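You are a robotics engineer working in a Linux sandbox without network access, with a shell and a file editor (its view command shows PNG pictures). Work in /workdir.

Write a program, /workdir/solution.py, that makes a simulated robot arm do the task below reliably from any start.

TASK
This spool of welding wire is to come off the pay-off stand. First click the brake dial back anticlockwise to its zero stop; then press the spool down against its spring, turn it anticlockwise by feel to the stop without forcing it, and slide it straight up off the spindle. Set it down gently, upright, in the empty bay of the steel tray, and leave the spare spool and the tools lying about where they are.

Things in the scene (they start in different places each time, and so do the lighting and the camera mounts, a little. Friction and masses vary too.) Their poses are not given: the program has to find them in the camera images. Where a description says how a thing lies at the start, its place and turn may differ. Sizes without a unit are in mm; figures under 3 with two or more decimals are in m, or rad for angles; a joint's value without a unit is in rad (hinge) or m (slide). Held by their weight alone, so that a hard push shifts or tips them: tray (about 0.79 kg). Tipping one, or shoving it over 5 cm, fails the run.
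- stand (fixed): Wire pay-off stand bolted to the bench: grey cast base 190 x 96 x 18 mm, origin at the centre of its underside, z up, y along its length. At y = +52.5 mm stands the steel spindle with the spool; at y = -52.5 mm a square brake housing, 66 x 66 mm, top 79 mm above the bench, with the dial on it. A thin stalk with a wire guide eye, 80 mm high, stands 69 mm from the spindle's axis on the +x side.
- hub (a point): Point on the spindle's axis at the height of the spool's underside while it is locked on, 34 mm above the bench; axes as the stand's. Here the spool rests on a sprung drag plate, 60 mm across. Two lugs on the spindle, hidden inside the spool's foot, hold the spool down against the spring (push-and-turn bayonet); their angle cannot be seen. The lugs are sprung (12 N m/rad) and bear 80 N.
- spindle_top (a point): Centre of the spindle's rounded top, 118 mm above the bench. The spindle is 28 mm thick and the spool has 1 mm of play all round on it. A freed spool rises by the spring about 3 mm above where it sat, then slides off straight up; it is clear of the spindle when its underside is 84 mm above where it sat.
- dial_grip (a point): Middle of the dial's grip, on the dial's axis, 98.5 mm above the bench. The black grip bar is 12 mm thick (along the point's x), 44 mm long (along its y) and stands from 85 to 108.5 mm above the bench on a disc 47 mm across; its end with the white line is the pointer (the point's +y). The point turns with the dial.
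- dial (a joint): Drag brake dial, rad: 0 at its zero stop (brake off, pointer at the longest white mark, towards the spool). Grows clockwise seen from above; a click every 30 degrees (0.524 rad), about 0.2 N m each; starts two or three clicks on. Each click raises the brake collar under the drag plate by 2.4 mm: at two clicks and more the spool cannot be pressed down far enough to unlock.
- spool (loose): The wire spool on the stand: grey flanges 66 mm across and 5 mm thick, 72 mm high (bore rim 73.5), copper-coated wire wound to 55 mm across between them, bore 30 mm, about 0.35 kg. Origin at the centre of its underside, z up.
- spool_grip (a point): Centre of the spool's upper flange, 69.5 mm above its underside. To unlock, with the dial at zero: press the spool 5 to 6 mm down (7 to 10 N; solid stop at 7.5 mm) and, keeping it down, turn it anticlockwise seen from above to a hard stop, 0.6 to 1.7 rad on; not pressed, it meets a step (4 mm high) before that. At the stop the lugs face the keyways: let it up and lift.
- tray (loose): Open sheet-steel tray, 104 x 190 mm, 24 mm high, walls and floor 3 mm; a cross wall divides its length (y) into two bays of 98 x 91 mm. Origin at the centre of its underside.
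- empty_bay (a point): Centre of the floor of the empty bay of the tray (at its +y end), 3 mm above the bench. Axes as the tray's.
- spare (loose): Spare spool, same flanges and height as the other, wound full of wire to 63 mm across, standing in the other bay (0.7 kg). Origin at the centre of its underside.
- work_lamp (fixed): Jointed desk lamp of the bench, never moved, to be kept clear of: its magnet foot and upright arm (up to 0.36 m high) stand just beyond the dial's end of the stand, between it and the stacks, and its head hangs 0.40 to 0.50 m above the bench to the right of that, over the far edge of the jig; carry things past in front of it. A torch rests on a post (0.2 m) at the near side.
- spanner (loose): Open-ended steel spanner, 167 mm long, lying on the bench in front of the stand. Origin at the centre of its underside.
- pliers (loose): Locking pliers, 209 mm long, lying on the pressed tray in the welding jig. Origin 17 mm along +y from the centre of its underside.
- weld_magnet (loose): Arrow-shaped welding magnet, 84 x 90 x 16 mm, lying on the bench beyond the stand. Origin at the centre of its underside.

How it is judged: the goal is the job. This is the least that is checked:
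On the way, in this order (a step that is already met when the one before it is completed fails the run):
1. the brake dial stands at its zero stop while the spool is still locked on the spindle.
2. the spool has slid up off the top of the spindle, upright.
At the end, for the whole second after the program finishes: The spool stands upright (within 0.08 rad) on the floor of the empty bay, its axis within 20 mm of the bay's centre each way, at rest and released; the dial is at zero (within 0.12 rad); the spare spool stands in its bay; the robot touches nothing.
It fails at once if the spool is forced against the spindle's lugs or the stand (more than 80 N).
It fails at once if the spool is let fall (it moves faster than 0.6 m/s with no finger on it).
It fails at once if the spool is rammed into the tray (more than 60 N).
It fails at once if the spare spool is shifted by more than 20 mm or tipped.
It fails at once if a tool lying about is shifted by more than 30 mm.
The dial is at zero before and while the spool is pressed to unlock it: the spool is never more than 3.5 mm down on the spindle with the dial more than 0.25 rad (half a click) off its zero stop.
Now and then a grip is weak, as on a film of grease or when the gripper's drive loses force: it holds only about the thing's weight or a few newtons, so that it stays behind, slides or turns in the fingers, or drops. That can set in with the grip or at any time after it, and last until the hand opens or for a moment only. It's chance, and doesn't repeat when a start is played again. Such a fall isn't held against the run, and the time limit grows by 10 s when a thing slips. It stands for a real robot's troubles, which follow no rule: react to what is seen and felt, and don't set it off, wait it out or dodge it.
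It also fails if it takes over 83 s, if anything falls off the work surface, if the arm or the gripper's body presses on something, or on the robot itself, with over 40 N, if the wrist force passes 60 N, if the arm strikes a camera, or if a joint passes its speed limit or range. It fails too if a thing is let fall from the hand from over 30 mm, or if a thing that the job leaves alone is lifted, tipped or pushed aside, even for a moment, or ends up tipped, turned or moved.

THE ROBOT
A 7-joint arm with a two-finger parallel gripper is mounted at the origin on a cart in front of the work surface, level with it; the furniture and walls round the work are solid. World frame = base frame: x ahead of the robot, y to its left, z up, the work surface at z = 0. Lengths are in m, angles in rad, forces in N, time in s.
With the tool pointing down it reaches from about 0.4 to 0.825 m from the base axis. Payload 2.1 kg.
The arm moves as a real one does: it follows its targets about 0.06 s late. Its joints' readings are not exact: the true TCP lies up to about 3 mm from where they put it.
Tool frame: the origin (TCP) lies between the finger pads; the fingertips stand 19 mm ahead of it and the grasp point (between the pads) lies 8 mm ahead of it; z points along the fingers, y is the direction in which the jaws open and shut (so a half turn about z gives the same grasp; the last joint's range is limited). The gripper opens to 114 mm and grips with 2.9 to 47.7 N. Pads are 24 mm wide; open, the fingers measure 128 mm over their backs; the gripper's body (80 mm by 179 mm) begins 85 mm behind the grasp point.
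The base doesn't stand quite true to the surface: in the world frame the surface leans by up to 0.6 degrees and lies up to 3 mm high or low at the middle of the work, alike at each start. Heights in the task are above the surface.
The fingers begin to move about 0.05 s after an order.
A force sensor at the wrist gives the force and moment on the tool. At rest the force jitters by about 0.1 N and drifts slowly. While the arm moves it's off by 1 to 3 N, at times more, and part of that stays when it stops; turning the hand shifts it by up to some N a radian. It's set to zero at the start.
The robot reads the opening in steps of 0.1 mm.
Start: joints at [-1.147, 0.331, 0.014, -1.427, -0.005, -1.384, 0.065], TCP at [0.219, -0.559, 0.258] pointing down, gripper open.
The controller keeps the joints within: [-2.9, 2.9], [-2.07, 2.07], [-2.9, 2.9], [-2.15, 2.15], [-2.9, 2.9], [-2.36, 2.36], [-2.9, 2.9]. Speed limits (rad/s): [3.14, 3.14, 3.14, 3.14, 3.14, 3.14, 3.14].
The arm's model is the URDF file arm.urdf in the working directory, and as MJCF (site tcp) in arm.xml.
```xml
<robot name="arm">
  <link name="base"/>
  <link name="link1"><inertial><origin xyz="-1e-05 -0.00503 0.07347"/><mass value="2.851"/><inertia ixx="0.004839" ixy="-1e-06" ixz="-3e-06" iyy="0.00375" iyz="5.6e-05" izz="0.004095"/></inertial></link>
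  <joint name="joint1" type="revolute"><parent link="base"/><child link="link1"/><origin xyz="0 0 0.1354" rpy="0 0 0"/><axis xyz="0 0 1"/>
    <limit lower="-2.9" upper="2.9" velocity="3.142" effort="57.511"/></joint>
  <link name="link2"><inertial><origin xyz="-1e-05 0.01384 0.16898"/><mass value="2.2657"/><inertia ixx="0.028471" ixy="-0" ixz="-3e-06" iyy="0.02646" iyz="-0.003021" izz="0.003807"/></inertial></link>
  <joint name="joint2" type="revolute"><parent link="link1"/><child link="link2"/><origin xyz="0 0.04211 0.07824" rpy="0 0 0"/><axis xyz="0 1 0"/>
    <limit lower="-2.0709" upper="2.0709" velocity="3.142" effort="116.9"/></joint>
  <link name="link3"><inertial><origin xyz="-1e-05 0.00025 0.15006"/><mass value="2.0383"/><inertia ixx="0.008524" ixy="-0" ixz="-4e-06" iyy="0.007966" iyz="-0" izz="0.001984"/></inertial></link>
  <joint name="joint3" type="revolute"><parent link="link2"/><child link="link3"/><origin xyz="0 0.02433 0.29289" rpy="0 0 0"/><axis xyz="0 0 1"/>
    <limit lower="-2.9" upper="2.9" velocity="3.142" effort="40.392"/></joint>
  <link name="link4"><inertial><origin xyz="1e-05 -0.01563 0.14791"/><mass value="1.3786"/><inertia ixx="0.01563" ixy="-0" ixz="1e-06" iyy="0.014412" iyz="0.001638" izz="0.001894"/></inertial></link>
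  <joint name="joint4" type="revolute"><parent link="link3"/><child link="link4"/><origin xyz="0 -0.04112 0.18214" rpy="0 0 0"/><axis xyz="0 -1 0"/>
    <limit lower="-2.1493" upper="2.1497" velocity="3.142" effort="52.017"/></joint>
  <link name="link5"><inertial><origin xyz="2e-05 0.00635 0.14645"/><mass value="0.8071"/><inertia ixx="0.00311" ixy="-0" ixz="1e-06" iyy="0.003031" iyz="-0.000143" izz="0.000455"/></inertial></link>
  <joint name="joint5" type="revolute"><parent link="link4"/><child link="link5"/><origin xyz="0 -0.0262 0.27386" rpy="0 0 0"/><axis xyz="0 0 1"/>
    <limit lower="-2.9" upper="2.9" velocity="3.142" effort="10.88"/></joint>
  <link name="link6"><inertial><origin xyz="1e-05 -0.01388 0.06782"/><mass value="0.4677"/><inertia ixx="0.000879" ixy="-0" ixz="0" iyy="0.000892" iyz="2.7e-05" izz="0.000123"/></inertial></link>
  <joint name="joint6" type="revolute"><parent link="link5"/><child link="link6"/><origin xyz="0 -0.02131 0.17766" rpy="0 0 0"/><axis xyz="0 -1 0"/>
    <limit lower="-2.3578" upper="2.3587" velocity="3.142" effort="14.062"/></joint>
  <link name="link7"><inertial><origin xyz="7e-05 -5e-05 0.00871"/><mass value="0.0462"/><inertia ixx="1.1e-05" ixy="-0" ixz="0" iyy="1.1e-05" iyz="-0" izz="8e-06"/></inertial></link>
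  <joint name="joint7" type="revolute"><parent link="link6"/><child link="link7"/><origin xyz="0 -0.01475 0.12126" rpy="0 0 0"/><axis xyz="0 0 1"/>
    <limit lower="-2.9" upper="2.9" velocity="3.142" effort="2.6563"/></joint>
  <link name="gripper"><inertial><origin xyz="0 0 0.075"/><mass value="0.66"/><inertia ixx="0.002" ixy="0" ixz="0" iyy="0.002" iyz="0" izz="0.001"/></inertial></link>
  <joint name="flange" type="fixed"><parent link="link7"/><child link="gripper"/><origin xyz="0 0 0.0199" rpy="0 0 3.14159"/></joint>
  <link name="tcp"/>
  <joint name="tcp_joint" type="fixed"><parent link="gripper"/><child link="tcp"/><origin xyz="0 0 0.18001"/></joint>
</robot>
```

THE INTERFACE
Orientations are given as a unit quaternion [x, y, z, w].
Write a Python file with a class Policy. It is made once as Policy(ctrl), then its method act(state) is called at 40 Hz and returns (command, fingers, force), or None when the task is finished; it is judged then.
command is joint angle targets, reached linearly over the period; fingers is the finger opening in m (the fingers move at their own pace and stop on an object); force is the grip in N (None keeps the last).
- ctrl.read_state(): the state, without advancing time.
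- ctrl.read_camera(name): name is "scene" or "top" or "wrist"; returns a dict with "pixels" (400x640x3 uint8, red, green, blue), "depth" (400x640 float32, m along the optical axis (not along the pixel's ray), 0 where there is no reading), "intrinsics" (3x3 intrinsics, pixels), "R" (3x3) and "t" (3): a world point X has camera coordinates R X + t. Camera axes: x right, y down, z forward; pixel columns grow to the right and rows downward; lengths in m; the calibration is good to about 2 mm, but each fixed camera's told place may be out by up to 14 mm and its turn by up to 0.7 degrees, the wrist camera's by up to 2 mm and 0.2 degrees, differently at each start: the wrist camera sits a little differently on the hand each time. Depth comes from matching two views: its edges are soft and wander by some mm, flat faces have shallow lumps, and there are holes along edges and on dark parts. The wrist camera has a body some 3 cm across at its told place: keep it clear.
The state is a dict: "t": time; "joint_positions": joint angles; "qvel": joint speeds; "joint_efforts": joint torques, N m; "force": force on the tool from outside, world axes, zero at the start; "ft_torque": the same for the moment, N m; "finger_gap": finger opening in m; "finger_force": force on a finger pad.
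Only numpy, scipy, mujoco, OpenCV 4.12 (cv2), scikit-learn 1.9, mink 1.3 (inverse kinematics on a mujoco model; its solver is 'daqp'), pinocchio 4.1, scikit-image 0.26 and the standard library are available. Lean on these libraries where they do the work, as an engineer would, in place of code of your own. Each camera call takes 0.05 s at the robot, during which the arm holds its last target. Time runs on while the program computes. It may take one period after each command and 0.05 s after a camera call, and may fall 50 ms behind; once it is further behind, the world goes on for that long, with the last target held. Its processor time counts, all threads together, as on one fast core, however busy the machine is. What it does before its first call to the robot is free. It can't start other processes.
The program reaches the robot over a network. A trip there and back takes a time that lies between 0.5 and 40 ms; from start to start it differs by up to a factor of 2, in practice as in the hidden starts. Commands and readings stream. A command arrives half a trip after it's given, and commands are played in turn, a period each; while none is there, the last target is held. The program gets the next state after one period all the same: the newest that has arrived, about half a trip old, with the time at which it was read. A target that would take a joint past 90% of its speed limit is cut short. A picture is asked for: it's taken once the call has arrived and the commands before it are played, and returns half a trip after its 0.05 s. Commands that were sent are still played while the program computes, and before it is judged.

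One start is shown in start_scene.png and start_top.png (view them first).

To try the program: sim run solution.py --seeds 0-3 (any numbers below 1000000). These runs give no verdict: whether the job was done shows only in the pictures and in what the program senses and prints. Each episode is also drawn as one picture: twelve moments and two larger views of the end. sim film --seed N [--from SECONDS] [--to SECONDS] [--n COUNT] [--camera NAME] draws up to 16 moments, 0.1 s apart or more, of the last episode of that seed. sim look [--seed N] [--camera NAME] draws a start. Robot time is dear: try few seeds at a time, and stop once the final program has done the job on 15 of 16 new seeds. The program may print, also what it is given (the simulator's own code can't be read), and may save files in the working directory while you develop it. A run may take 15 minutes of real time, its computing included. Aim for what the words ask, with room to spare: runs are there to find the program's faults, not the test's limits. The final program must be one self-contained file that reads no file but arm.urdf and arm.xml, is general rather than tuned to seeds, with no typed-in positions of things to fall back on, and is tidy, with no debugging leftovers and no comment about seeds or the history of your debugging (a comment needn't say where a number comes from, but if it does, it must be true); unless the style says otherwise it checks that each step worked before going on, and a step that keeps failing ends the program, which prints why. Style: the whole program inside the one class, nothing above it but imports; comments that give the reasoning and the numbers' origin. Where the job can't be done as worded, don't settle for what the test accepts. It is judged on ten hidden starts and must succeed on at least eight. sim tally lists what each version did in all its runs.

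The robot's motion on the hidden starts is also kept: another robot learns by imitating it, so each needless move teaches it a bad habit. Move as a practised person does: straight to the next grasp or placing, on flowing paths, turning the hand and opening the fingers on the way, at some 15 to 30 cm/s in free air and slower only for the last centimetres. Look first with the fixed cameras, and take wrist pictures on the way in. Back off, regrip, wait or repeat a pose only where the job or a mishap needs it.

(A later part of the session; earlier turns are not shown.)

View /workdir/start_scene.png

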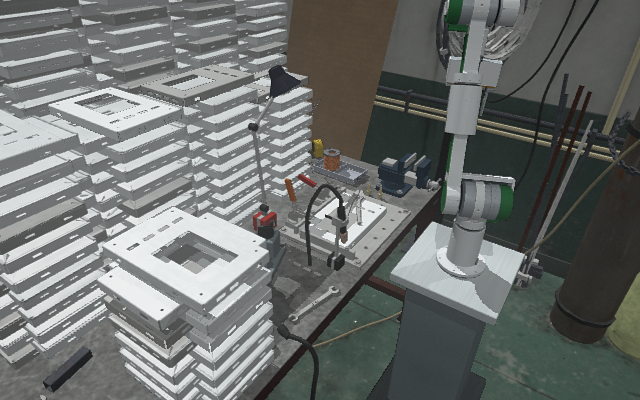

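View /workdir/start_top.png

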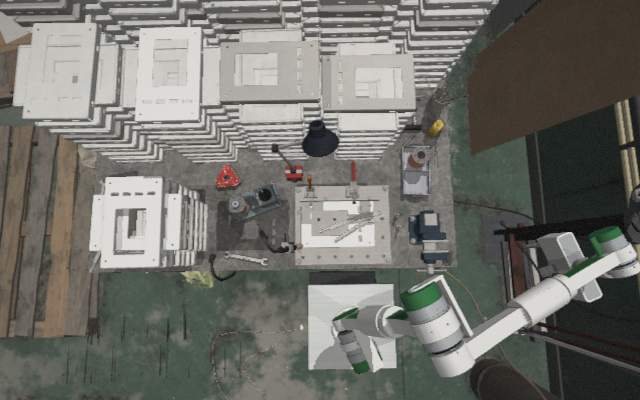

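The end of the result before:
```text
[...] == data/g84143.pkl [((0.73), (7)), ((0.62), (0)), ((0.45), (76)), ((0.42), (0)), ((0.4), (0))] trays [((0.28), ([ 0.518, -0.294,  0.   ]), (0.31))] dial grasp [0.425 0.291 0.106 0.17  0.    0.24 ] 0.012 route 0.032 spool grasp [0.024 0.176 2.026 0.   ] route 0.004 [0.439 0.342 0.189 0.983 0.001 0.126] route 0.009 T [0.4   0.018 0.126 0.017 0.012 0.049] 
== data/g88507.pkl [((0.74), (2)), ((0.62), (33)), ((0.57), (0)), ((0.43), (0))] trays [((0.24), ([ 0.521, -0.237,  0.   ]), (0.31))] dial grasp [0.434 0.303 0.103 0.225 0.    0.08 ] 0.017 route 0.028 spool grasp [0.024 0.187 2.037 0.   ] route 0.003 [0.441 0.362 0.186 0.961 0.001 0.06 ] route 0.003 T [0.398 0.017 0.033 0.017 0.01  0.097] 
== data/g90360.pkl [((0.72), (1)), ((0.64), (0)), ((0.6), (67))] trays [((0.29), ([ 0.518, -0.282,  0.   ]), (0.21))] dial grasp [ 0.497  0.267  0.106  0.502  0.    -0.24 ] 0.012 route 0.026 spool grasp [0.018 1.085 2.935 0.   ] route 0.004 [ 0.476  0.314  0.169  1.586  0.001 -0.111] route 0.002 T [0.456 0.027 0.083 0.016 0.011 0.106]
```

```bash
cd /workdir; cat > dev/mk.sh <<'E'
cat solution.py > dev/logged.py
cat >> dev/logged.py <<'X'

import pickle as _p, os as _os
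_Base=Policy
class Policy(_Base):
    def __init__(s,c):
        super().__init__(c); s._log=[]; s._views=[]
    def look(s,n):
        v=super().look(n); s._views.append((n,s.state['t'],{k:v[k] for k in ('pixels','depth','intrinsics','R','t')})); return v
    def act(s,st):
        r=super().act(st)
        g=s.steps;names=[]
        while g is not None and g.gi_frame is not None: names.append(g.gi_code.co_name); g=g.gi_yieldfrom
        try: f=s.force();res=s.resistance()
        except Exception: f=np.zeros(3);res=0
        s._log.append(dict(st,pose=s.pose.copy(),hand=s.hand(),f=f,res=res,ph='/'.join(names[1:]),q=s.target.q))
        if r is None:
            k='%05d'%(abs(s._views[0][2]['t'][0]*1e7)%1e5)
            _p.dump((s._log,s._views),open(f'/workdir/data/r{k}.pkl','wb'));print('log',k)
        return r
X
E
cat > dev/show.py <<'E'
import sys,pickle,numpy as np
np.set_printoptions(precision=2,suppress=True,linewidth=200,floatmode='fixed')
L,V=pickle.load(open(f'data/r{sys.argv[1]}.pkl','rb'));a,b,n=float(sys.argv[2]),float(sys.argv[3]),int(sys.argv[4])
for l in L[::n]:
    if a<=l['t']<=b: print('%.2f'%l['t'],l['ph'].split('/')[-1][:8],l['hand'][:3]*1000,'%.3f'%l['hand'][3],'e',(l['pose']-l['hand'])[:3]*1000,'%.3f'%(l['pose']-l['hand'])[3],'f',l['f'],'tq %.2f gap %.1f ff %.1f'%(l['res'],l['finger_gap']*1000,l['finger_force']))
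E
sh dev/mk.sh; sim run dev/logged.py --seeds 2-2
```

```text
seed 2: ran (22.0 s, 0.78 s of it while the program computed)
  peaks (forces smoothed over 0.04 s; joint_speed as a share of its limit): {'wrist_N': 12.65, 'joint_speed': 0.61}
  printed:
    stand 0.7 [0.449 0.252 0.   ] [0.434 0.354 0.   ] 1.7168085845061718
    [(np.float32(0.71), np.int64(11)), (np.float32(0.56), np.int64(0)), (np.float32(0.56), np.int64(80)), (np.float32(0.42), np.int64(0))]
    trays [(np.float32(0.18), array([0.473, 0.168, 0.   ]), np.float64(0.31)), (np.float32(0.28), array([ 0.524, -0.258,  0.   ]), np.float64(0.1))]
    dial grasp [0.449 0.252 0.101 0.408 0.    0.   ] 0.02
    route 0.027
    bias [ 1.2821827  -0.91488992 -0.08516413]
    disc 0.97 [0.4228     0.3505     0.10361707]
    housing 0.84 [0.4455     0.2478     0.07661707] 0.1051788001452764 [-0.0112     -0.0035     -0.00238293]
    pointer 699 26.666666666666668 239.6933333333333 [0.01018782 0.00660467 0.00039847] 2.3169614519714123
    dial grasp [0.446 0.248 0.099 0.575 0.    0.   ] 0.027
    closed 5.7917 0.011872 39.8904812335968 [-0.28344827  0.34379643  0.84513383]
    stop 8.0167 0.0057315101171866445 -0.009762777101867853
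    pointer 2154 21.333333333333332 240.48999999999992 [-0.00422365  0.01405669  0.00038653] -0.14200876056127007
    spool grasp [ 0.025 -0.212  1.638  0.   ]
    route 0.001
    closed 11.0 0.064064 35.00054090487538 [ 2.64679845  0.98168311 -0.53596271]
    pressed 7.032740489309414 0.0038486984479522424
    stop 13.85 -0.6527022695492759 0.00947641675641124
    route 0.01
    disc 0.69 [ 0.6088     -0.2553      0.07350052]
    bay 0.35 [ 0.5188     -0.2658     -0.00149948] [ 0.006      -0.0043      0.00088345] 0.0
    touch -0.00012384327448208832
    disc 0.74 [ 0.5174     -0.2672      0.07313408]
    placed [-0.0014     -0.0014      0.07463356]
    Done at 20.6 s: the dial is at zero and the spool is in its bay.
    log 10931
seed 2 drawn, picture: /workdir/pics/film_25_2.png
1 run
```

View /workdir/pics/film_25_2.png

```bash
cd /workdir; python dev/show.py 10931 4 15.5 2
```

```bash
cd /workdir; python dev/show.py 10931 15.5 22 3
```

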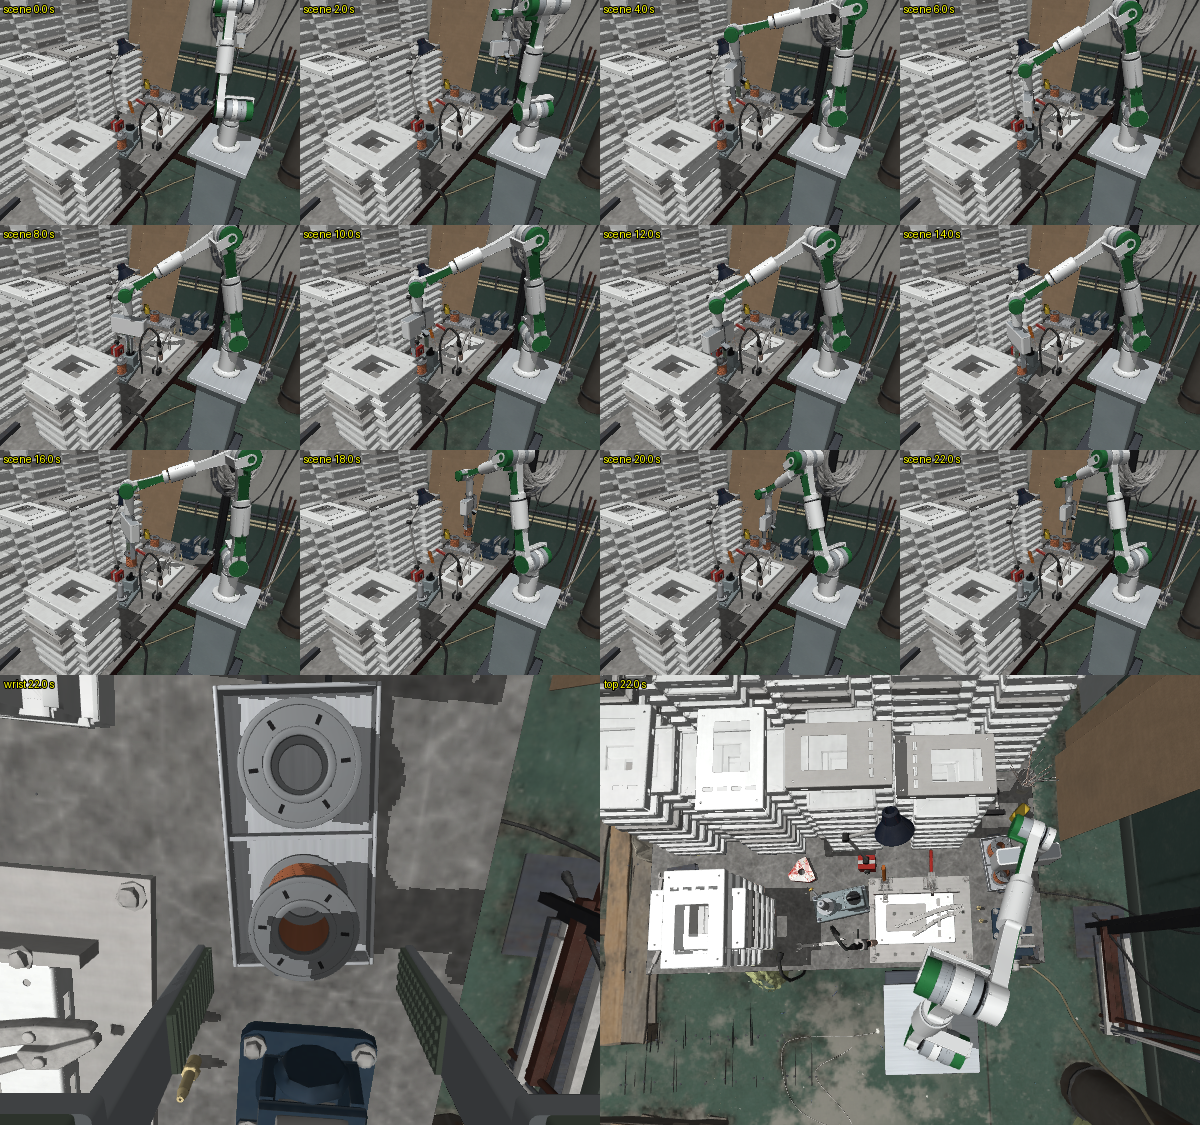

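```text
4.03 follow [432.29 212.23 239.53] 0.333 e [ 8.13 13.30 -4.96] 0.026 f [0.00 0.00 0.00] tq 0.00 gap 70.0 ff 0.0
4.08 follow [435.47 220.52 236.73] 0.349 e [ 7.34 12.42 -5.86] 0.023 f [0.00 0.00 0.00] tq 0.00 gap 70.0 ff 0.0
4.13 follow [438.28 228.55 233.41] 0.365 e [ 6.56 10.67 -6.78] 0.020 f [0.00 0.00 0.00] tq 0.00 gap 70.0 ff 0.0
4.18 follow [440.79 236.10 229.55] 0.379 e [ 5.67  8.10 -7.62] 0.014 f [0.00 0.00 0.00] tq 0.00 gap 70.0 ff 0.0
4.23 follow [443.14 241.99 225.10] 0.390 e [ 4.50  5.83 -8.13] 0.010 f [0.00 0.00 0.00] tq 0.00 gap 70.0 ff 0.0
4.28 follow [444.99 246.40 220.15] 0.398 e [ 3.40  3.72 -8.07] 0.007 f [0.00 0.00 0.00] tq 0.00 gap 70.0 ff 0.0
4.33 follow [446.56 249.80 215.45] 0.403 e [ 2.23  1.56 -7.79] 0.003 f [0.00 0.00 0.00] tq 0.00 gap 70.0 ff 0.0
4.38 follow [448.79 252.34 211.81] 0.407 e [ 0.17 -0.45 -7.89] 0.001 f [0.00 0.00 0.00] tq 0.00 gap 70.0 ff 0.0
4.43 follow [449.44 253.38 207.88] 0.408 e [-0.44 -1.38 -6.88] -0.000 f [0.00 0.00 0.00] tq 0.00 gap 70.0 ff 0.0
4.54 follow [449.34 252.63 201.89] 0.408 e [-0.51 -0.84 -3.93] 0.008 f [0.00 0.00 0.00] tq 0.00 gap 70.0 ff 0.0
4.59 follow [449.86 252.33 200.84] 0.410 e [-1.28 -0.84 -7.49] 0.018 f [0.00 0.00 0.00] tq 0.00 gap 69.4 ff 0.0
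4.64 follow [449.99 252.01 197.45] 0.419 e [ -1.75  -0.92 -10.33] 0.025 f [0.00 0.00 0.00] tq 0.00 gap 65.4 ff 0.0
4.69 follow [449.56 251.45 192.02] 0.433 e [ -1.72  -0.85 -12.74] 0.031 f [0.00 0.00 0.00] tq 0.00 gap 59.6 ff 0.0
4.74 follow [449.06 250.96 184.99] 0.450 e [ -1.70  -0.93 -15.22] 0.036 f [0.00 0.00 0.00] tq 0.00 gap 53.2 ff 0.0
4.79 follow [448.54 250.57 176.46] 0.471 e [ -1.65  -1.10 -16.80] 0.037 f [0.00 0.00 0.00] tq 0.00 gap 46.6 ff 0.0
4.84 follow [447.83 250.16 166.55] 0.494 e [ -1.33  -1.16 -16.31] 0.033 f [0.00 0.00 0.00] tq 0.00 gap 40.3 ff 0.0
4.89 follow [447.03 249.61 156.48] 0.517 e [ -0.85  -1.00 -14.95] 0.025 f [0.00 0.00 0.00] tq 0.00 gap 37.5 ff 0.0
4.94 follow [446.48 249.17 147.14] 0.537 e [ -0.55  -0.85 -13.59] 0.018 f [0.00 0.00 0.00] tq 0.00 gap 36.5 ff 0.0
4.99 follow [446.12 248.79 138.61] 0.553 e [ -0.38  -0.70 -12.29] 0.010 f [0.00 0.00 0.00] tq 0.00 gap 36.2 ff 0.0
5.04 follow [445.89 248.48 130.86] 0.565 e [ -0.27  -0.53 -10.98] 0.004 f [0.00 0.00 0.00] tq 0.00 gap 36.1 ff 0.0
5.09 follow [445.77 248.19 123.91] 0.572 e [-0.21 -0.32 -9.65] 0.000 f [0.00 0.00 0.00] tq 0.00 gap 36.1 ff 0.0
5.14 follow [445.74 247.92 117.75] 0.576 e [-0.22 -0.09 -8.26] -0.001 f [0.00 0.00 0.00] tq 0.00 gap 36.0 ff 0.0
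5.19 follow [445.61 247.91 112.40] 0.577 e [-0.11 -0.10 -6.82] -0.003 f [0.00 0.00 0.00] tq 0.00 gap 36.0 ff 0.0
5.24 follow [445.58 247.83 107.92] 0.578 e [-0.08 -0.03 -5.39] -0.003 f [0.00 0.00 0.00] tq 0.00 gap 36.0 ff 0.0
5.29 follow [445.52 247.83 104.31] 0.578 e [-0.02 -0.03 -3.96] -0.003 f [0.00 0.00 0.00] tq 0.00 gap 36.0 ff 0.0
5.34 follow [445.51 247.80 101.60] 0.578 e [-0.01 -0.00 -2.55] -0.003 f [0.00 0.00 0.00] tq 0.00 gap 36.0 ff 0.0
5.39 follow [445.53 247.74  99.78] 0.578 e [-0.03  0.06 -1.16] -0.003 f [0.00 0.00 0.00] tq 0.00 gap 36.0 ff 0.0
5.44 close_on [445.51 247.76  98.84] 0.577 e [-0.01  0.04 -0.23] -0.002 f [0.00 0.00 0.00] tq 0.00 gap 36.0 ff 0.0
5.49 close_on [445.58 247.76  98.66] 0.577 e [-0.08  0.04 -0.04] -0.002 f [0.00 0.00 0.00] tq 0.00 gap 35.5 ff 0.0
5.54 close_on [445.65 247.84  98.68] 0.577 e [-0.15 -0.04 -0.07] -0.001 f [-0.24 -0.01  0.09] tq 0.01 gap 31.5 ff 0.0
5.59 close_on [445.64 247.77  98.68] 0.576 e [-0.14  0.03 -0.06] -0.001 f [-0.22 -0.02  0.02] tq 0.00 gap 25.6 ff 0.0
5.64 close_on [445.64 247.79  98.68] 0.576 e [-0.14  0.01 -0.06] -0.001 f [ 0.16 -0.18  0.30] tq 0.01 gap 19.2 ff 0.5
5.69 close_on [444.07 250.14  98.64] 0.564 e [ 1.38 -2.27 -0.02] 0.011 f [-2.35  3.40  0.05] tq 0.24 gap 12.7 ff 18.7
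5.74 close_on [444.32 250.20  98.60] 0.579 e [ 1.12 -2.30  0.02] -0.004 f [-1.67  2.89  2.42] tq -0.13 gap 11.9 ff 39.9
5.79 turn_to_ [444.28 250.29  98.62] 0.581 e [ 1.15 -2.37 -0.00] -0.003 f [-0.28  0.34  0.85] tq -0.01 gap 11.9 ff 39.9
5.84 turn_to_ [444.30 250.23  98.62] 0.579 e [ 1.10 -2.28 -0.00] 0.011 f [-1.56  2.30  1.81] tq 0.00 gap 11.9 ff 39.9
5.89 turn_to_ [444.30 250.24  98.62] 0.579 e [ 1.09 -2.27 -0.00] 0.034 f [-1.44  1.85  1.87] tq 0.01 gap 11.9 ff 39.9
5.94 turn_to_ [444.27 250.28  98.62] 0.607 e [ 1.11 -2.31  0.00] 0.038 f [-1.29  1.04  3.32] tq -0.06 gap 11.9 ff 39.9
5.99 turn_to_ [444.28 250.27  98.61] 0.633 e [ 1.08 -2.28  0.00] 0.055 f [-1.79  1.47 -0.45] tq -0.12 gap 11.9 ff 39.9
6.04 turn_to_ [444.27 250.28  98.58] 0.669 e [ 1.06 -2.25  0.04] 0.069 f [-1.62  2.98  6.16] tq -0.11 gap 11.9 ff 39.9
6.09 turn_to_ [444.24 250.32  98.57] 0.713 e [ 1.05 -2.26  0.05] 0.074 f [-2.25  1.72  5.21] tq -0.02 gap 11.9 ff 39.9
6.14 turn_to_ [444.22 250.35  98.59] 0.750 e [ 1.04 -2.24  0.02] 0.087 f [-1.65  2.20  2.98] tq 0.13 gap 11.9 ff 39.9
6.19 turn_to_ [444.19 250.37  98.58] 0.798 e [ 1.02 -2.20  0.03] 0.090 f [-2.70  2.27  2.46] tq 0.20 gap 11.9 ff 39.9
6.24 turn_to_ [444.16 250.40  98.58] 0.848 e [ 1.02 -2.19  0.04] 0.089 f [-2.41  1.99  4.56] tq 0.18 gap 11.9 ff 39.9
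6.29 turn_to_ [444.11 250.43  98.62] 0.899 e [ 1.04 -2.19 -0.01] 0.089 f [-1.54  2.32  2.81] tq 0.17 gap 11.9 ff 39.9
6.34 turn_to_ [444.13 250.44  98.57] 0.949 e [ 0.99 -2.14  0.04] 0.089 f [-1.21  3.18  0.78] tq 0.15 gap 11.9 ff 39.9
6.39 turn_to_ [444.06 250.45  98.59] 1.001 e [ 1.01 -2.08  0.03] 0.087 f [-1.60  3.19  4.56] tq 0.03 gap 11.9 ff 39.9
6.44 turn_to_ [444.05 250.48  98.59] 1.052 e [ 1.01 -2.04  0.03] 0.085 f [-0.50  3.23  1.78] tq -0.00 gap 11.9 ff 39.9
6.49 turn_to_ [444.02 250.50  98.59] 1.111 e [ 1.02 -1.98  0.03] 0.076 f [-0.58  3.19  3.29] tq -0.06 gap 11.9 ff 39.9
6.54 turn_to_ [443.98 250.51  98.60] 1.162 e [ 1.04 -1.95  0.02] 0.075 f [-1.46  2.05  1.42] tq -0.15 gap 11.9 ff 39.9
6.59 turn_to_ [443.92 250.51  98.59] 1.212 e [ 1.05 -1.90  0.03] 0.076 f [-2.24  2.67  6.94] tq -0.12 gap 11.9 ff 39.9
6.64 turn_to_ [443.90 250.54  98.61] 1.249 e [ 1.02 -1.87  0.01] 0.089 f [-2.00  2.57  0.71] tq 0.10 gap 11.9 ff 39.9
6.69 turn_to_ [443.87 250.55  98.57] 1.296 e [ 1.02 -1.80  0.04] 0.092 f [-0.90  3.71  4.05] tq 0.24 gap 11.9 ff 39.9
6.74 turn_to_ [443.83 250.55  98.59] 1.347 e [ 1.03 -1.72  0.03] 0.091 f [-0.55  3.42  1.76] tq 0.18 gap 11.9 ff 39.9
6.79 turn_to_ [443.79 250.57  98.59] 1.396 e [ 1.06 -1.65  0.03] 0.086 f [-0.92  3.78  1.73] tq 0.23 gap 11.9 ff 39.9
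6.84 turn_to_ [443.73 250.56  98.60] 1.445 e [ 1.10 -1.55  0.02] 0.072 f [-1.62  3.49  5.14] tq 0.10 gap 11.9 ff 39.9
6.89 turn_to_ [443.71 250.57  98.60] 1.486 e [ 1.08 -1.49  0.02] 0.060 f [-1.58  2.78  2.44] tq 0.06 gap 11.9 ff 39.9
6.94 turn_to_ [443.69 250.58  98.60] 1.520 e [ 1.08 -1.44  0.02] 0.049 f [-1.93  2.66  0.48] tq 0.02 gap 11.9 ff 39.9
6.99 turn_to_ [443.66 250.58  98.60] 1.547 e [ 1.08 -1.37  0.02] 0.041 f [-0.69  3.20  4.80] tq 0.00 gap 11.9 ff 39.9
7.04 turn_to_ [443.65 250.59  98.60] 1.571 e [ 1.07 -1.32  0.02] 0.032 f [-1.43  2.72  0.94] tq -0.02 gap 11.9 ff 39.9
7.09 turn_to_ [443.61 250.59  98.63] 1.596 e [ 1.08 -1.26 -0.01] 0.023 f [-1.59  2.52  1.74] tq -0.05 gap 11.9 ff 39.9
7.14 turn_to_ [443.59 250.58  98.60] 1.612 e [ 1.08 -1.21  0.02] 0.022 f [-1.67  2.22  4.53] tq -0.07 gap 11.9 ff 39.9
7.19 turn_to_ [443.58 250.58  98.60] 1.627 e [ 1.08 -1.16  0.02] 0.021 f [-1.05  2.69  5.06] tq -0.08 gap 11.9 ff 39.9
7.24 turn_to_ [443.60 250.59  98.59] 1.642 e [ 1.04 -1.13  0.03] 0.021 f [-1.01  2.22  1.54] tq -0.09 gap 11.9 ff 39.9
7.29 turn_to_ [443.56 250.58  98.60] 1.657 e [ 1.05 -1.08  0.02] 0.021 f [-1.56  2.27  4.46] tq -0.09 gap 11.9 ff 39.9
7.34 turn_to_ [443.56 250.59  98.59] 1.672 e [ 1.01 -1.03  0.03] 0.021 f [-2.47  2.10  2.09] tq -0.12 gap 11.9 ff 39.9
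7.39 turn_to_ [443.57 250.59  98.57] 1.687 e [ 0.99 -0.97  0.05] 0.021 f [-0.66  2.94  0.15] tq -0.14 gap 11.9 ff 39.9
7.44 turn_to_ [443.56 250.59  98.56] 1.702 e [ 0.98 -0.93  0.06] 0.022 f [-1.10  2.42  2.71] tq -0.11 gap 11.9 ff 39.9
7.49 turn_to_ [443.51 250.58  98.59] 1.717 e [ 1.00 -0.87  0.02] 0.021 f [-1.59  2.55  3.51] tq -0.16 gap 11.9 ff 39.9
7.54 turn_to_ [443.51 250.58  98.60] 1.733 e [ 0.99 -0.82  0.02] 0.021 f [-0.98  2.95  2.67] tq -0.17 gap 11.9 ff 39.9
7.59 turn_to_ [443.52 250.59  98.59] 1.746 e [ 0.96 -0.78  0.03] 0.022 f [-0.94  2.38 -1.15] tq -0.11 gap 11.9 ff 39.9
7.64 turn_to_ [443.49 250.59  98.61] 1.760 e [ 0.97 -0.73  0.01] 0.023 f [-1.20  2.53  1.53] tq -0.06 gap 11.9 ff 39.9
7.69 turn_to_ [443.48 250.58  98.60] 1.773 e [ 0.95 -0.66  0.02] 0.026 f [-1.46  2.79  1.34] tq -0.01 gap 11.9 ff 39.9
7.74 turn_to_ [443.48 250.58  98.60] 1.781 e [ 0.93 -0.61  0.01] 0.033 f [-1.37  2.83  0.82] tq 0.02 gap 11.9 ff 39.9
7.79 turn_to_ [443.47 250.59  98.63] 1.794 e [ 0.90 -0.55 -0.01] 0.034 f [-1.41  2.92 -3.03] tq 0.14 gap 11.9 ff 39.9
7.84 turn_to_ [443.44 250.59  98.61] 1.804 e [ 0.90 -0.49  0.01] 0.040 f [-1.76  2.50  0.64] tq 0.43 gap 11.9 ff 39.9
7.89 turn_to_ [443.43 250.59  98.61] 1.813 e [ 0.88 -0.43  0.01] -0.019 f [-0.96  2.51  2.10] tq 0.69 gap 12.0 ff 40.1
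7.94 turn_to_ [443.46 250.58  98.61] 1.800 e [ 0.82 -0.37  0.01] -0.006 f [-1.28  2.86  1.12] tq 0.24 gap 11.9 ff 39.9
7.99 turn_to_ [443.46 250.59  98.61] 1.795 e [ 0.79 -0.31  0.01] -0.002 f [-1.65  3.03  1.21] tq -0.00 gap 11.9 ff 39.9
8.04 open_to [443.47 250.60  98.61] 1.793 e [ 0.78 -0.32  0.01] 0.000 f [-1.28  2.91  0.86] tq -0.00 gap 11.9 ff 39.9
8.09 open_to [443.54 250.39  98.64] 1.793 e [ 0.71 -0.12 -0.02] 0.000 f [-1.53  2.77  0.51] tq 0.03 gap 12.3 ff 0.0
8.14 open_to [445.15 248.35  98.72] 1.799 e [-0.90  1.92 -0.10] -0.006 f [ 0.47 -0.16  0.39] tq -0.01 gap 16.5 ff 0.0
8.19 open_to [446.65 246.89  98.67] 1.788 e [-2.40  3.38 -0.06] 0.005 f [ 1.22 -0.80  0.01] tq -0.01 gap 22.3 ff 0.0
8.24 follow [447.21 246.62  98.73] 1.790 e [-2.96  3.66  0.40] 0.004 f [ 0.96 -0.55  0.05] tq -0.02 gap 28.7 ff 0.0
8.35 follow [446.06 248.58  98.59] 1.792 e [-1.81  1.70  2.04] 0.002 f [0.77 0.09 0.03] tq -0.02 gap 35.3 ff 0.0
8.40 follow [445.22 248.78  98.57] 1.793 e [-0.97  1.50  5.52] 0.001 f [ 0.77  0.43 -0.05] tq -0.02 gap 35.7 ff 0.0
8.45 follow [443.71 247.42  99.04] 1.792 e [ 0.54  2.87 10.29] 0.002 f [ 0.97 -0.66 -1.24] tq -0.02 gap 36.0 ff 0.0
8.50 follow [442.51 245.93 102.34] 1.790 e [ 1.74  4.44 13.97] 0.002 f [ 0.67 -0.69 -1.15] tq -0.02 gap 36.0 ff 0.0
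8.55 follow [442.35 244.79 108.47] 1.787 e [ 1.92  5.81 16.24] -0.000 f [ 1.02 -0.10 -1.11] tq -0.01 gap 38.2 ff 0.0
8.60 follow [442.67 245.25 116.54] 1.784 e [ 1.65  5.89 15.85] -0.009 f [ 1.11 -0.59 -1.00] tq -0.02 gap 43.3 ff 0.0
8.65 follow [443.44 246.60 125.19] 1.779 e [ 0.93  5.40 13.53] -0.021 f [ 0.80 -0.56  0.07] tq -0.02 gap 49.5 ff 0.0
8.70 follow [444.59 248.07 132.88] 1.769 e [-0.12  5.20 11.19] -0.038 f [ 0.87 -0.35  0.13] tq -0.02 gap 56.1 ff 0.0
8.75 follow [445.80 249.64 139.09] 1.747 e [-1.20  5.45  9.78] -0.054 f [ 1.66  0.21 -0.71] tq -0.03 gap 62.8 ff 0.0
8.80 follow [445.86 250.67 144.27] 1.715 e [-1.07  6.85  8.84] -0.072 f [ 0.53 -0.41  0.42] tq -0.02 gap 69.6 ff 0.0
8.85 follow [446.12 252.07 148.78] 1.671 e [-1.12  8.43  7.96] -0.091 f [ 0.29 -0.86  0.22] tq -0.04 gap 76.3 ff 0.0
8.90 follow [446.13 254.87 152.74] 1.616 e [-0.91  9.11  7.16] -0.108 f [ 0.53 -0.00  0.20] tq -0.02 gap 82.2 ff 0.0
8.95 follow [446.50 258.15 156.41] 1.549 e [-1.11  9.47  6.04] -0.118 f [-0.27 -0.47 -0.59] tq -0.02 gap 84.7 ff 0.0
9.00 follow [446.95 261.78 160.16] 1.476 e [-1.46  9.52  4.34] -0.121 f [-0.58 -0.23  0.13] tq -0.01 gap 85.6 ff 0.0
9.05 follow [447.23 265.59 163.22] 1.401 e [-1.73  9.40  2.93] -0.122 f [ 0.41 -0.76  0.44] tq -0.01 gap 85.8 ff 0.0
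9.10 follow [447.33 269.27 165.39] 1.325 e [-1.91  9.44  2.08] -0.123 f [ 0.12 -0.72  0.03] tq -0.01 gap 85.9 ff 0.0
9.15 follow [447.29 272.97 167.02] 1.248 e [-2.06  9.48  1.50] -0.123 f [ 1.00 -1.14 -0.42] tq -0.01 gap 86.0 ff 0.0
9.20 follow [447.18 276.69 168.28] 1.171 e [-2.24  9.53  1.03] -0.123 f [ 0.99  0.13 -1.12] tq -0.01 gap 86.0 ff 0.0
9.25 follow [446.96 280.42 169.23] 1.095 e [-2.44  9.58  0.63] -0.123 f [ 0.63  0.18 -0.17] tq -0.01 gap 86.0 ff 0.0
9.30 follow [446.64 284.18 169.94] 1.018 e [-2.66  9.62  0.25] -0.123 f [ 0.75 -0.60 -0.08] tq -0.01 gap 86.0 ff 0.0
9.35 follow [446.21 287.96 170.41] 0.941 e [-2.91  9.66 -0.11] -0.123 f [ 0.93 -0.01  0.61] tq -0.01 gap 86.0 ff 0.0
9.40 follow [445.63 291.76 170.65] 0.864 e [-3.19  9.70 -0.47] -0.123 f [0.34 0.06 0.55] tq -0.00 gap 86.0 ff 0.0
9.45 follow [444.85 295.56 170.68] 0.787 e [-3.41  9.75 -0.83] -0.123 f [ 0.63 -0.07  0.12] tq 0.00 gap 86.0 ff 0.0
9.50 follow [443.72 299.34 170.48] 0.710 e [-3.41  9.84 -1.18] -0.122 f [ 0.22 -0.93 -0.58] tq -0.00 gap 86.0 ff 0.0
9.55 follow [442.47 303.27 170.04] 0.634 e [-3.43  9.80 -1.52] -0.122 f [ 0.80 -0.26 -0.57] tq -0.00 gap 86.0 ff 0.0
9.60 follow [441.26 307.22 169.40] 0.557 e [-3.59  9.73 -1.89] -0.121 f [ 0.55 -1.33 -0.47] tq 0.00 gap 86.0 ff 0.0
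9.65 follow [440.00 311.10 168.54] 0.480 e [-3.80  9.75 -2.30] -0.121 f [ 0.86 -1.11  0.27] tq -0.00 gap 86.0 ff 0.0
9.70 follow [438.61 315.02 167.45] 0.404 e [-3.98  9.73 -2.75] -0.121 f [ 0.91 -0.98  0.30] tq 0.00 gap 86.0 ff 0.0
9.75 follow [437.13 318.93 166.09] 0.329 e [-4.12  9.66 -3.23] -0.119 f [ 0.56 -0.76 -0.28] tq 0.01 gap 86.0 ff 0.0
9.80 follow [435.57 322.85 164.45] 0.253 e [-4.15  9.35 -3.67] -0.113 f [ 0.30 -0.78 -0.17] tq 0.01 gap 86.0 ff 0.0
9.85 follow [433.95 326.67 162.52] 0.178 e [-4.05  8.88 -4.07] -0.103 f [ 0.12  0.12 -0.07] tq -0.00 gap 86.0 ff 0.0
9.90 follow [432.45 330.32 160.42] 0.107 e [-3.99  8.32 -4.60] -0.091 f [-0.15 -0.28  0.11] tq 0.01 gap 86.0 ff 0.0
9.95 follow [431.19 333.86 158.26] 0.045 e [-4.06  7.58 -5.41] -0.084 f [-0.22 -0.43 -0.14] tq 0.00 gap 86.0 ff 0.0
10.00 follow [430.16 337.37 155.98] -0.013 e [-4.23  6.57 -6.59] -0.073 f [-0.74  0.31  0.86] tq 0.01 gap 86.0 ff 0.0
10.05 follow [429.44 340.85 153.55] -0.064 e [-4.53  5.23 -8.29] -0.063 f [-0.09  0.12  0.96] tq 0.01 gap 86.0 ff 0.0
10.10 follow [428.75 344.06 150.49] -0.108 e [ -4.65   3.70 -10.12] -0.051 f [ 0.28 -0.14  0.12] tq 0.01 gap 86.0 ff 0.0
10.15 follow [427.62 346.67 146.27] -0.145 e [ -4.09   2.31 -11.52] -0.038 f [-0.24  0.19  0.03] tq 0.01 gap 86.0 ff 0.0
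10.20 follow [426.55 348.81 141.16] -0.173 e [ -3.41   0.98 -13.17] -0.026 f [-0.93  0.02  0.36] tq 0.02 gap 86.0 ff 0.0
10.25 follow [426.31 349.75 135.17] -0.193 e [ -3.37   0.46 -14.01] -0.013 f [-0.07 -0.71  0.51] tq 0.01 gap 86.0 ff 0.0
10.30 follow [425.93 350.40 128.26] -0.206 e [ -3.08  -0.00 -13.18] -0.004 f [ 0.41 -0.02 -0.37] tq 0.01 gap 86.0 ff 0.0
10.35 follow [425.37 350.36 121.20] -0.212 e [ -2.55   0.11 -11.36] 0.001 f [-0.18  0.08 -0.30] tq 0.00 gap 86.0 ff 0.0
10.40 follow [424.91 350.13 114.80] -0.215 e [-2.10  0.36 -9.32] 0.003 f [-0.56  0.21 -0.36] tq 0.01 gap 86.0 ff 0.0
10.45 follow [424.58 349.93 109.37] -0.215 e [-1.78  0.57 -7.39] 0.004 f [-0.25  0.26 -0.29] tq 0.01 gap 86.0 ff 0.0
10.50 follow [424.39 349.72 104.95] -0.216 e [-1.59  0.78 -5.58] 0.004 f [-0.32  0.27 -0.01] tq 0.01 gap 86.0 ff 0.0
10.55 follow [424.33 349.48 101.53] -0.216 e [-1.53  1.02 -3.83] 0.004 f [ 0.01  0.47 -0.42] tq 0.00 gap 86.0 ff 0.0
10.60 follow [424.37 349.18  99.09] -0.216 e [-1.57  1.32 -2.11] 0.004 f [-0.24  0.29 -0.22] tq 0.01 gap 86.0 ff 0.0
10.65 close_on [424.36 348.96  97.70] -0.216 e [-1.56  1.54 -1.09] 0.004 f [0.00 0.00 0.00] tq 0.00 gap 86.0 ff 0.0
10.70 close_on [424.09 349.42  97.03] -0.216 e [-1.29  1.08 -0.42] 0.004 f [0.00 0.00 0.00] tq 0.00 gap 86.0 ff 0.0
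10.75 close_on [423.81 349.71  96.87] -0.215 e [-1.01  0.79 -0.25] 0.003 f [-0.06 -0.13 -0.09] tq 0.01 gap 83.8 ff 0.0
10.80 close_on [423.67 349.98  96.88] -0.214 e [-0.87  0.52 -0.27] 0.002 f [-0.16 -0.30  0.41] tq 0.01 gap 78.6 ff 0.0
10.85 close_on [423.48 350.17  96.87] -0.214 e [-0.68  0.33 -0.26] 0.002 f [-0.13 -0.50  0.17] tq 0.00 gap 72.5 ff 0.0
10.90 close_on [423.98 351.90  97.00] -0.213 e [-1.17 -1.37 -0.39] 0.001 f [1.09 2.77 0.80] tq 0.00 gap 66.0 ff 1.5
10.95 close_on [423.49 352.45  97.02] -0.210 e [-0.64 -1.91 -0.40] -0.002 f [ 2.46  0.60 -0.47] tq 0.09 gap 64.2 ff 35.0
11.00 unlock [423.63 352.41  97.04] -0.209 e [-0.73 -1.85 -0.47] -0.003 f [ 2.65  0.98 -0.54] tq 0.06 gap 64.1 ff 35.0
11.05 unlock [423.90 352.18  97.03] -0.211 e [-0.96 -1.57 -0.76] -0.001 f [1.68 2.61 0.18] tq -0.01 gap 64.1 ff 35.0
11.10 unlock [423.83 352.18  96.97] -0.211 e [-0.85 -1.53 -1.26] -0.001 f [1.66 2.50 1.08] tq 0.02 gap 64.1 ff 35.0
11.15 unlock [423.48 352.40  96.83] -0.210 e [-0.47 -1.72 -1.84] -0.002 f [2.43 1.20 2.12] tq 0.06 gap 64.1 ff 35.0
11.20 unlock [423.50 352.41  96.64] -0.209 e [-0.44 -1.70 -2.49] -0.003 f [2.28 1.48 4.50] tq 0.03 gap 64.1 ff 35.0
11.25 unlock [423.67 352.34  96.20] -0.210 e [-0.59 -1.60 -2.92] -0.002 f [1.56 1.90 4.34] tq 0.03 gap 64.1 ff 35.0
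11.30 unlock [423.74 352.37  95.58] -0.210 e [-0.64 -1.62 -3.13] -0.002 f [1.31 1.51 5.27] tq 0.03 gap 64.1 ff 35.0
11.35 unlock [423.73 352.41  94.72] -0.210 e [-0.62 -1.65 -2.99] -0.002 f [1.45 1.16 5.62] tq 0.03 gap 64.1 ff 35.0
11.40 unlock [423.76 352.41  93.89] -0.210 e [-0.63 -1.63 -2.72] -0.002 f [1.61 1.23 6.26] tq 0.04 gap 64.1 ff 35.0
11.45 unlock [423.77 352.41  93.31] -0.210 e [-0.64 -1.63 -2.45] -0.002 f [1.38 1.14 6.62] tq 0.04 gap 64.1 ff 35.0
11.50 unlock [423.79 352.42  92.92] -0.210 e [-0.65 -1.63 -2.10] -0.002 f [1.17 1.02 6.89] tq 0.04 gap 64.1 ff 35.0
11.55 unlock [423.80 352.42  92.76] -0.210 e [-0.65 -1.63 -1.95] -0.002 f [1.33 1.26 7.11] tq 0.04 gap 64.1 ff 35.0
11.60 unlock [423.80 352.42  92.77] -0.210 e [-0.65 -1.63 -1.95] -0.002 f [1.14 1.10 7.14] tq 0.04 gap 64.1 ff 35.0
11.65 turn_to_ [423.80 352.42  92.76] -0.210 e [-0.64 -1.62 -1.94] 0.005 f [1.13 0.97 7.24] tq 0.04 gap 64.1 ff 35.0
11.70 turn_to_ [423.78 352.42  92.76] -0.207 e [-0.62 -1.62 -1.95] 0.020 f [1.19 1.24 7.08] tq 0.08 gap 64.1 ff 35.0
11.75 turn_to_ [423.62 352.43  92.73] -0.195 e [-0.45 -1.62 -1.92] 0.036 f [1.08 1.25 7.25] tq 0.09 gap 64.1 ff 35.0
11.80 turn_to_ [423.34 352.44  92.69] -0.174 e [-0.17 -1.63 -1.88] 0.049 f [0.11 0.96 7.54] tq 0.09 gap 64.1 ff 35.0
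11.85 turn_to_ [423.07 352.44  92.58] -0.143 e [ 0.09 -1.63 -1.76] 0.054 f [0.96 0.04 7.58] tq 0.12 gap 64.1 ff 35.0
11.90 turn_to_ [423.10 352.28  92.56] -0.110 e [ 0.06 -1.47 -1.74] 0.056 f [0.50 0.20 7.89] tq 0.16 gap 64.1 ff 35.0
11.95 turn_to_ [423.35 352.02  92.56] -0.077 e [-0.19 -1.21 -1.74] 0.058 f [0.54 0.69 8.39] tq 0.18 gap 64.1 ff 35.0
12.00 turn_to_ [423.66 351.84  92.56] -0.044 e [-0.50 -1.03 -1.74] 0.059 f [0.74 1.12 7.68] tq 0.21 gap 64.1 ff 35.0
12.05 turn_to_ [423.76 351.85  92.57] -0.009 e [-0.59 -1.03 -1.75] 0.059 f [1.14 1.32 7.19] tq 0.22 gap 64.1 ff 35.0
12.10 turn_to_ [423.78 351.89  92.58] 0.026 e [-0.59 -1.06 -1.76] 0.059 f [1.20 1.58 6.87] tq 0.22 gap 64.1 ff 35.0
12.15 turn_to_ [423.81 351.93  92.59] 0.061 e [-0.61 -1.08 -1.77] 0.059 f [1.49 1.94 6.98] tq 0.23 gap 64.1 ff 35.0
12.20 turn_to_ [423.85 351.97  92.60] 0.096 e [-0.63 -1.10 -1.78] 0.059 f [1.56 1.32 7.23] tq 0.22 gap 64.1 ff 35.0
12.25 turn_to_ [423.90 352.01  92.61] 0.131 e [-0.65 -1.12 -1.79] 0.059 f [1.94 1.56 6.89] tq 0.22 gap 64.1 ff 35.0
12.30 turn_to_ [423.97 352.05  92.62] 0.166 e [-0.69 -1.13 -1.80] 0.059 f [1.73 1.69 7.24] tq 0.22 gap 64.1 ff 35.0
12.35 turn_to_ [424.04 352.09  92.63] 0.201 e [-0.74 -1.14 -1.81] 0.059 f [1.89 1.78 7.27] tq 0.23 gap 64.1 ff 35.0
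12.40 turn_to_ [424.09 352.13  92.62] 0.236 e [-0.76 -1.15 -1.80] 0.059 f [1.71 2.16 7.80] tq 0.23 gap 64.1 ff 35.0
12.45 turn_to_ [424.12 352.18  92.58] 0.271 e [-0.75 -1.16 -1.76] 0.059 f [1.95 1.91 7.60] tq 0.23 gap 64.1 ff 35.0
12.50 turn_to_ [424.12 352.24  92.54] 0.306 e [-0.72 -1.19 -1.72] 0.059 f [2.01 1.33 7.38] tq 0.22 gap 64.1 ff 35.0
12.55 turn_to_ [424.12 352.30  92.51] 0.342 e [-0.68 -1.22 -1.69] 0.059 f [2.04 1.56 7.31] tq 0.22 gap 64.1 ff 35.0
12.60 turn_to_ [424.10 352.35  92.48] 0.377 e [-0.63 -1.25 -1.66] 0.058 f [1.57 1.67 7.27] tq 0.23 gap 64.1 ff 35.0
12.65 turn_to_ [424.06 352.40  92.45] 0.413 e [-0.56 -1.27 -1.63] 0.057 f [1.85 1.77 7.88] tq 0.23 gap 64.1 ff 35.0
12.70 turn_to_ [424.01 352.46  92.43] 0.449 e [-0.49 -1.30 -1.61] 0.057 f [1.96 1.32 8.00] tq 0.23 gap 64.1 ff 35.0
12.75 turn_to_ [423.97 352.51  92.42] 0.485 e [-0.40 -1.33 -1.60] 0.055 f [2.27 1.89 7.74] tq 0.22 gap 64.1 ff 35.0
12.80 turn_to_ [424.00 352.56  92.39] 0.520 e [-0.38 -1.33 -1.57] 0.056 f [2.02 2.38 7.74] tq 0.22 gap 64.1 ff 35.0
12.85 turn_to_ [424.02 352.61  92.35] 0.555 e [-0.37 -1.32 -1.54] 0.056 f [1.93 2.62 8.09] tq 0.23 gap 64.1 ff 35.0
12.90 turn_to_ [424.04 352.66  92.32] 0.590 e [-0.35 -1.33 -1.51] 0.056 f [1.81 2.36 7.64] tq 0.22 gap 64.1 ff 35.0
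12.95 turn_to_ [424.08 352.71  92.28] 0.625 e [-0.35 -1.33 -1.47] 0.056 f [2.38 1.71 7.95] tq 0.22 gap 64.1 ff 35.0
13.00 turn_to_ [424.10 352.76  92.25] 0.660 e [-0.32 -1.34 -1.43] 0.056 f [2.17 2.11 7.70] tq 0.23 gap 64.1 ff 35.0
13.05 turn_to_ [424.08 352.81  92.20] 0.695 e [-0.25 -1.33 -1.39] 0.056 f [2.31 2.66 7.98] tq 0.22 gap 64.1 ff 35.0
13.10 turn_to_ [424.05 352.85  92.16] 0.730 e [-0.18 -1.32 -1.35] 0.056 f [2.38 2.60 7.86] tq 0.23 gap 64.1 ff 35.0
13.15 turn_to_ [424.03 352.90  92.13] 0.765 e [-0.11 -1.32 -1.32] 0.056 f [2.36 2.14 8.05] tq 0.22 gap 64.1 ff 35.0
13.20 turn_to_ [424.01 352.94  92.10] 0.799 e [-0.05 -1.32 -1.29] 0.056 f [2.03 1.95 7.69] tq 0.24 gap 64.1 ff 35.0
13.25 turn_to_ [424.00 352.98  92.07] 0.834 e [-0.00 -1.32 -1.25] 0.056 f [1.72 2.64 8.20] tq 0.24 gap 64.1 ff 35.0
13.30 turn_to_ [423.98 353.04  92.04] 0.869 e [ 0.05 -1.32 -1.23] 0.057 f [1.51 2.49 8.03] tq 0.23 gap 64.1 ff 35.0
13.35 turn_to_ [423.98 353.09  92.02] 0.904 e [ 0.09 -1.34 -1.20] 0.057 f [1.81 1.92 7.20] tq 0.24 gap 64.1 ff 35.0
13.40 turn_to_ [423.98 353.15  92.00] 0.939 e [ 0.12 -1.37 -1.19] 0.057 f [1.90 1.70 7.87] tq 0.23 gap 64.1 ff 35.0
13.45 turn_to_ [423.99 353.22  91.99] 0.974 e [ 0.13 -1.41 -1.17] 0.057 f [1.42 1.73 7.82] tq 0.23 gap 64.1 ff 35.0
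13.50 turn_to_ [423.99 353.28  91.97] 1.009 e [ 0.16 -1.44 -1.16] 0.057 f [1.95 1.75 7.80] tq 0.22 gap 64.1 ff 35.0
13.55 turn_to_ [424.00 353.33  91.97] 1.044 e [ 0.19 -1.46 -1.15] 0.057 f [1.59 1.87 7.57] tq 0.22 gap 64.1 ff 35.0
13.60 turn_to_ [423.88 353.38  91.94] 1.077 e [ 0.32 -1.50 -1.13] 0.059 f [1.37 0.93 7.96] tq 0.29 gap 64.1 ff 35.0
13.65 turn_to_ [423.67 353.45  91.93] 1.111 e [ 0.54 -1.56 -1.11] 0.060 f [1.45 1.24 8.83] tq 0.32 gap 64.1 ff 35.0
13.70 turn_to_ [423.47 353.72  91.93] 1.145 e [ 0.74 -1.83 -1.11] -0.015 f [1.00 1.35 8.43] tq 0.39 gap 64.1 ff 35.0
13.75 turn_to_ [423.44 353.71  91.94] 1.155 e [ 0.78 -1.80 -1.12] -0.025 f [0.85 1.63 8.43] tq 0.23 gap 64.1 ff 35.0
13.80 turn_to_ [423.49 353.73  91.95] 1.140 e [ 0.74 -1.81 -1.13] -0.011 f [1.00 1.44 8.52] tq 0.03 gap 64.1 ff 35.0
13.85 slide_of [423.51 353.72  91.95] 1.136 e [ 0.73 -1.79 -0.88] -0.006 f [1.07 1.32 8.50] tq 0.01 gap 64.1 ff 35.0
13.90 slide_of [423.51 353.70  91.95] 1.134 e [ 0.74 -1.76  0.16] -0.005 f [1.27 1.66 8.28] tq 0.00 gap 64.1 ff 35.0
13.95 slide_of [423.50 353.68  92.05] 1.134 e [ 0.78 -1.71  1.17] -0.005 f [1.55 1.73 6.50] tq -0.00 gap 64.1 ff 35.0
14.00 slide_of [423.45 353.56  92.20] 1.134 e [ 0.85 -1.56  2.11] -0.005 f [2.02 1.78 4.70] tq 0.00 gap 64.1 ff 35.0
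14.05 slide_of [423.41 353.48  92.39] 1.134 e [ 0.96 -1.43  3.03] -0.005 f [2.85 2.38 3.12] tq 0.00 gap 64.1 ff 35.0
14.10 slide_of [423.35 353.41  92.78] 1.134 e [ 1.09 -1.30  3.74] -0.005 f [3.35 2.48 2.04] tq -0.01 gap 64.1 ff 35.0
14.15 slide_of [423.33 353.37  93.36] 1.135 e [ 1.20 -1.19  4.25] -0.006 f [3.49 2.88 1.26] tq -0.02 gap 64.1 ff 35.0
14.20 slide_of [423.31 353.34  94.29] 1.136 e [ 1.31 -1.09  4.42] -0.006 f [3.44 2.73 0.39] tq -0.00 gap 64.1 ff 35.0
14.25 slide_of [423.30 353.33  95.48] 1.137 e [ 1.42 -1.00  4.33] -0.007 f [3.62 2.96 0.03] tq -0.01 gap 64.1 ff 35.0
14.30 slide_of [423.32 353.31  96.79] 1.138 e [ 1.50 -0.89  4.13] -0.008 f [ 3.66  3.32 -0.40] tq -0.00 gap 64.1 ff 35.0
14.35 slide_of [423.31 353.29  98.13] 1.139 e [ 1.59 -0.78  3.88] -0.010 f [ 3.03  3.02 -0.49] tq -0.03 gap 64.1 ff 35.0
14.40 slide_of [423.35 353.28  99.60] 1.138 e [ 1.64 -0.70  3.52] -0.009 f [ 3.00  2.76 -0.56] tq -0.08 gap 64.1 ff 35.0
14.45 slide_of [422.88 353.23 100.33] 1.123 e [ 2.20 -0.58  4.64] 0.006 f [ 3.12  3.44 -5.20] tq 0.20 gap 64.1 ff 35.0
14.50 slide_of [422.85 353.21 100.64] 1.125 e [ 2.35 -0.42  7.18] 0.004 f [ 4.23  4.37 -9.63] tq 0.01 gap 64.1 ff 35.0
14.55 slide_of [422.78 353.19 101.78] 1.128 e [ 2.56 -0.25  9.89] 0.002 f [  4.62   5.21 -11.20] tq 0.00 gap 64.1 ff 35.0
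14.60 slide_of [422.75 353.10 104.57] 1.128 e [ 2.74  0.01 11.95] 0.002 f [ 4.73  5.08 -9.88] tq 0.00 gap 64.1 ff 35.0
14.65 slide_of [422.22 351.73 108.89] 1.128 e [ 3.37  1.47 13.43] 0.001 f [ 3.11  1.62 -5.98] tq -0.01 gap 64.1 ff 35.0
14.70 slide_of [421.91 350.25 113.97] 1.126 e [ 3.72  2.96 14.35] 0.003 f [ 1.92  1.28 -6.01] tq -0.01 gap 64.1 ff 35.0
14.75 slide_of [422.60 349.60 120.20] 1.125 e [ 3.05  3.61 14.12] 0.004 f [ 1.78  0.55 -5.41] tq -0.01 gap 64.1 ff 35.0
14.80 slide_of [422.76 350.39 127.14] 1.126 e [ 2.88  2.82 13.18] 0.003 f [ 0.42  0.78 -5.00] tq 0.00 gap 64.1 ff 35.0
14.85 slide_of [422.85 351.16 134.07] 1.128 e [ 2.79  2.05 12.24] 0.002 f [ 0.88  0.34 -5.09] tq -0.01 gap 64.1 ff 35.0
14.90 slide_of [422.82 351.94 140.82] 1.130 e [ 2.82  1.28 11.50] -0.000 f [ 0.69 -0.24 -4.21] tq -0.01 gap 64.1 ff 35.0
14.95 slide_of [423.12 352.08 147.36] 1.130 e [ 2.52  1.13 10.96] -0.000 f [-0.47 -0.82 -4.14] tq -0.01 gap 64.1 ff 35.0
15.00 slide_of [423.74 352.05 153.74] 1.130 e [ 1.90  1.17 10.57] -0.000 f [-0.18 -0.48 -4.02] tq -0.01 gap 64.1 ff 35.0
15.05 slide_of [424.01 352.12 159.97] 1.129 e [ 1.63  1.10 10.34] 0.000 f [-0.03 -0.53 -4.15] tq -0.01 gap 64.1 ff 35.0
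15.10 slide_of [424.24 352.37 166.17] 1.129 e [ 1.41  0.84 10.15] 0.000 f [-0.95  0.21 -3.92] tq -0.01 gap 64.1 ff 35.0
15.15 slide_of [424.43 352.55 172.34] 1.130 e [1.21 0.67 9.97] -0.000 f [ 0.02 -0.29 -3.79] tq -0.00 gap 64.1 ff 35.0
15.20 slide_of [424.79 352.62 178.52] 1.130 e [0.86 0.60 9.80] -0.000 f [ 0.58  0.12 -4.22] tq -0.01 gap 64.1 ff 35.0
15.25 follow [425.14 352.61 184.67] 1.129 e [0.52 0.44 9.82] -0.000 f [-0.57 -0.26 -4.29] tq -0.01 gap 64.1 ff 35.0
15.40 follow [426.32 352.77 192.58] 1.128 e [-0.54 -1.21  8.01] -0.001 f [ 1.19  0.21 -5.54] tq -0.01 gap 64.1 ff 35.0
15.45 follow [424.91 351.08 195.69] 1.128 e [ 1.13 -2.49 10.18] -0.005 f [-0.18 -0.69 -4.87] tq -0.01 gap 64.1 ff 35.0
15.50 follow [424.09 349.24 201.61] 1.126 e [ 2.34 -5.32  8.90] -0.012 f [-0.46 -0.31 -3.69] tq -0.02 gap 64.1 ff 35.0
```

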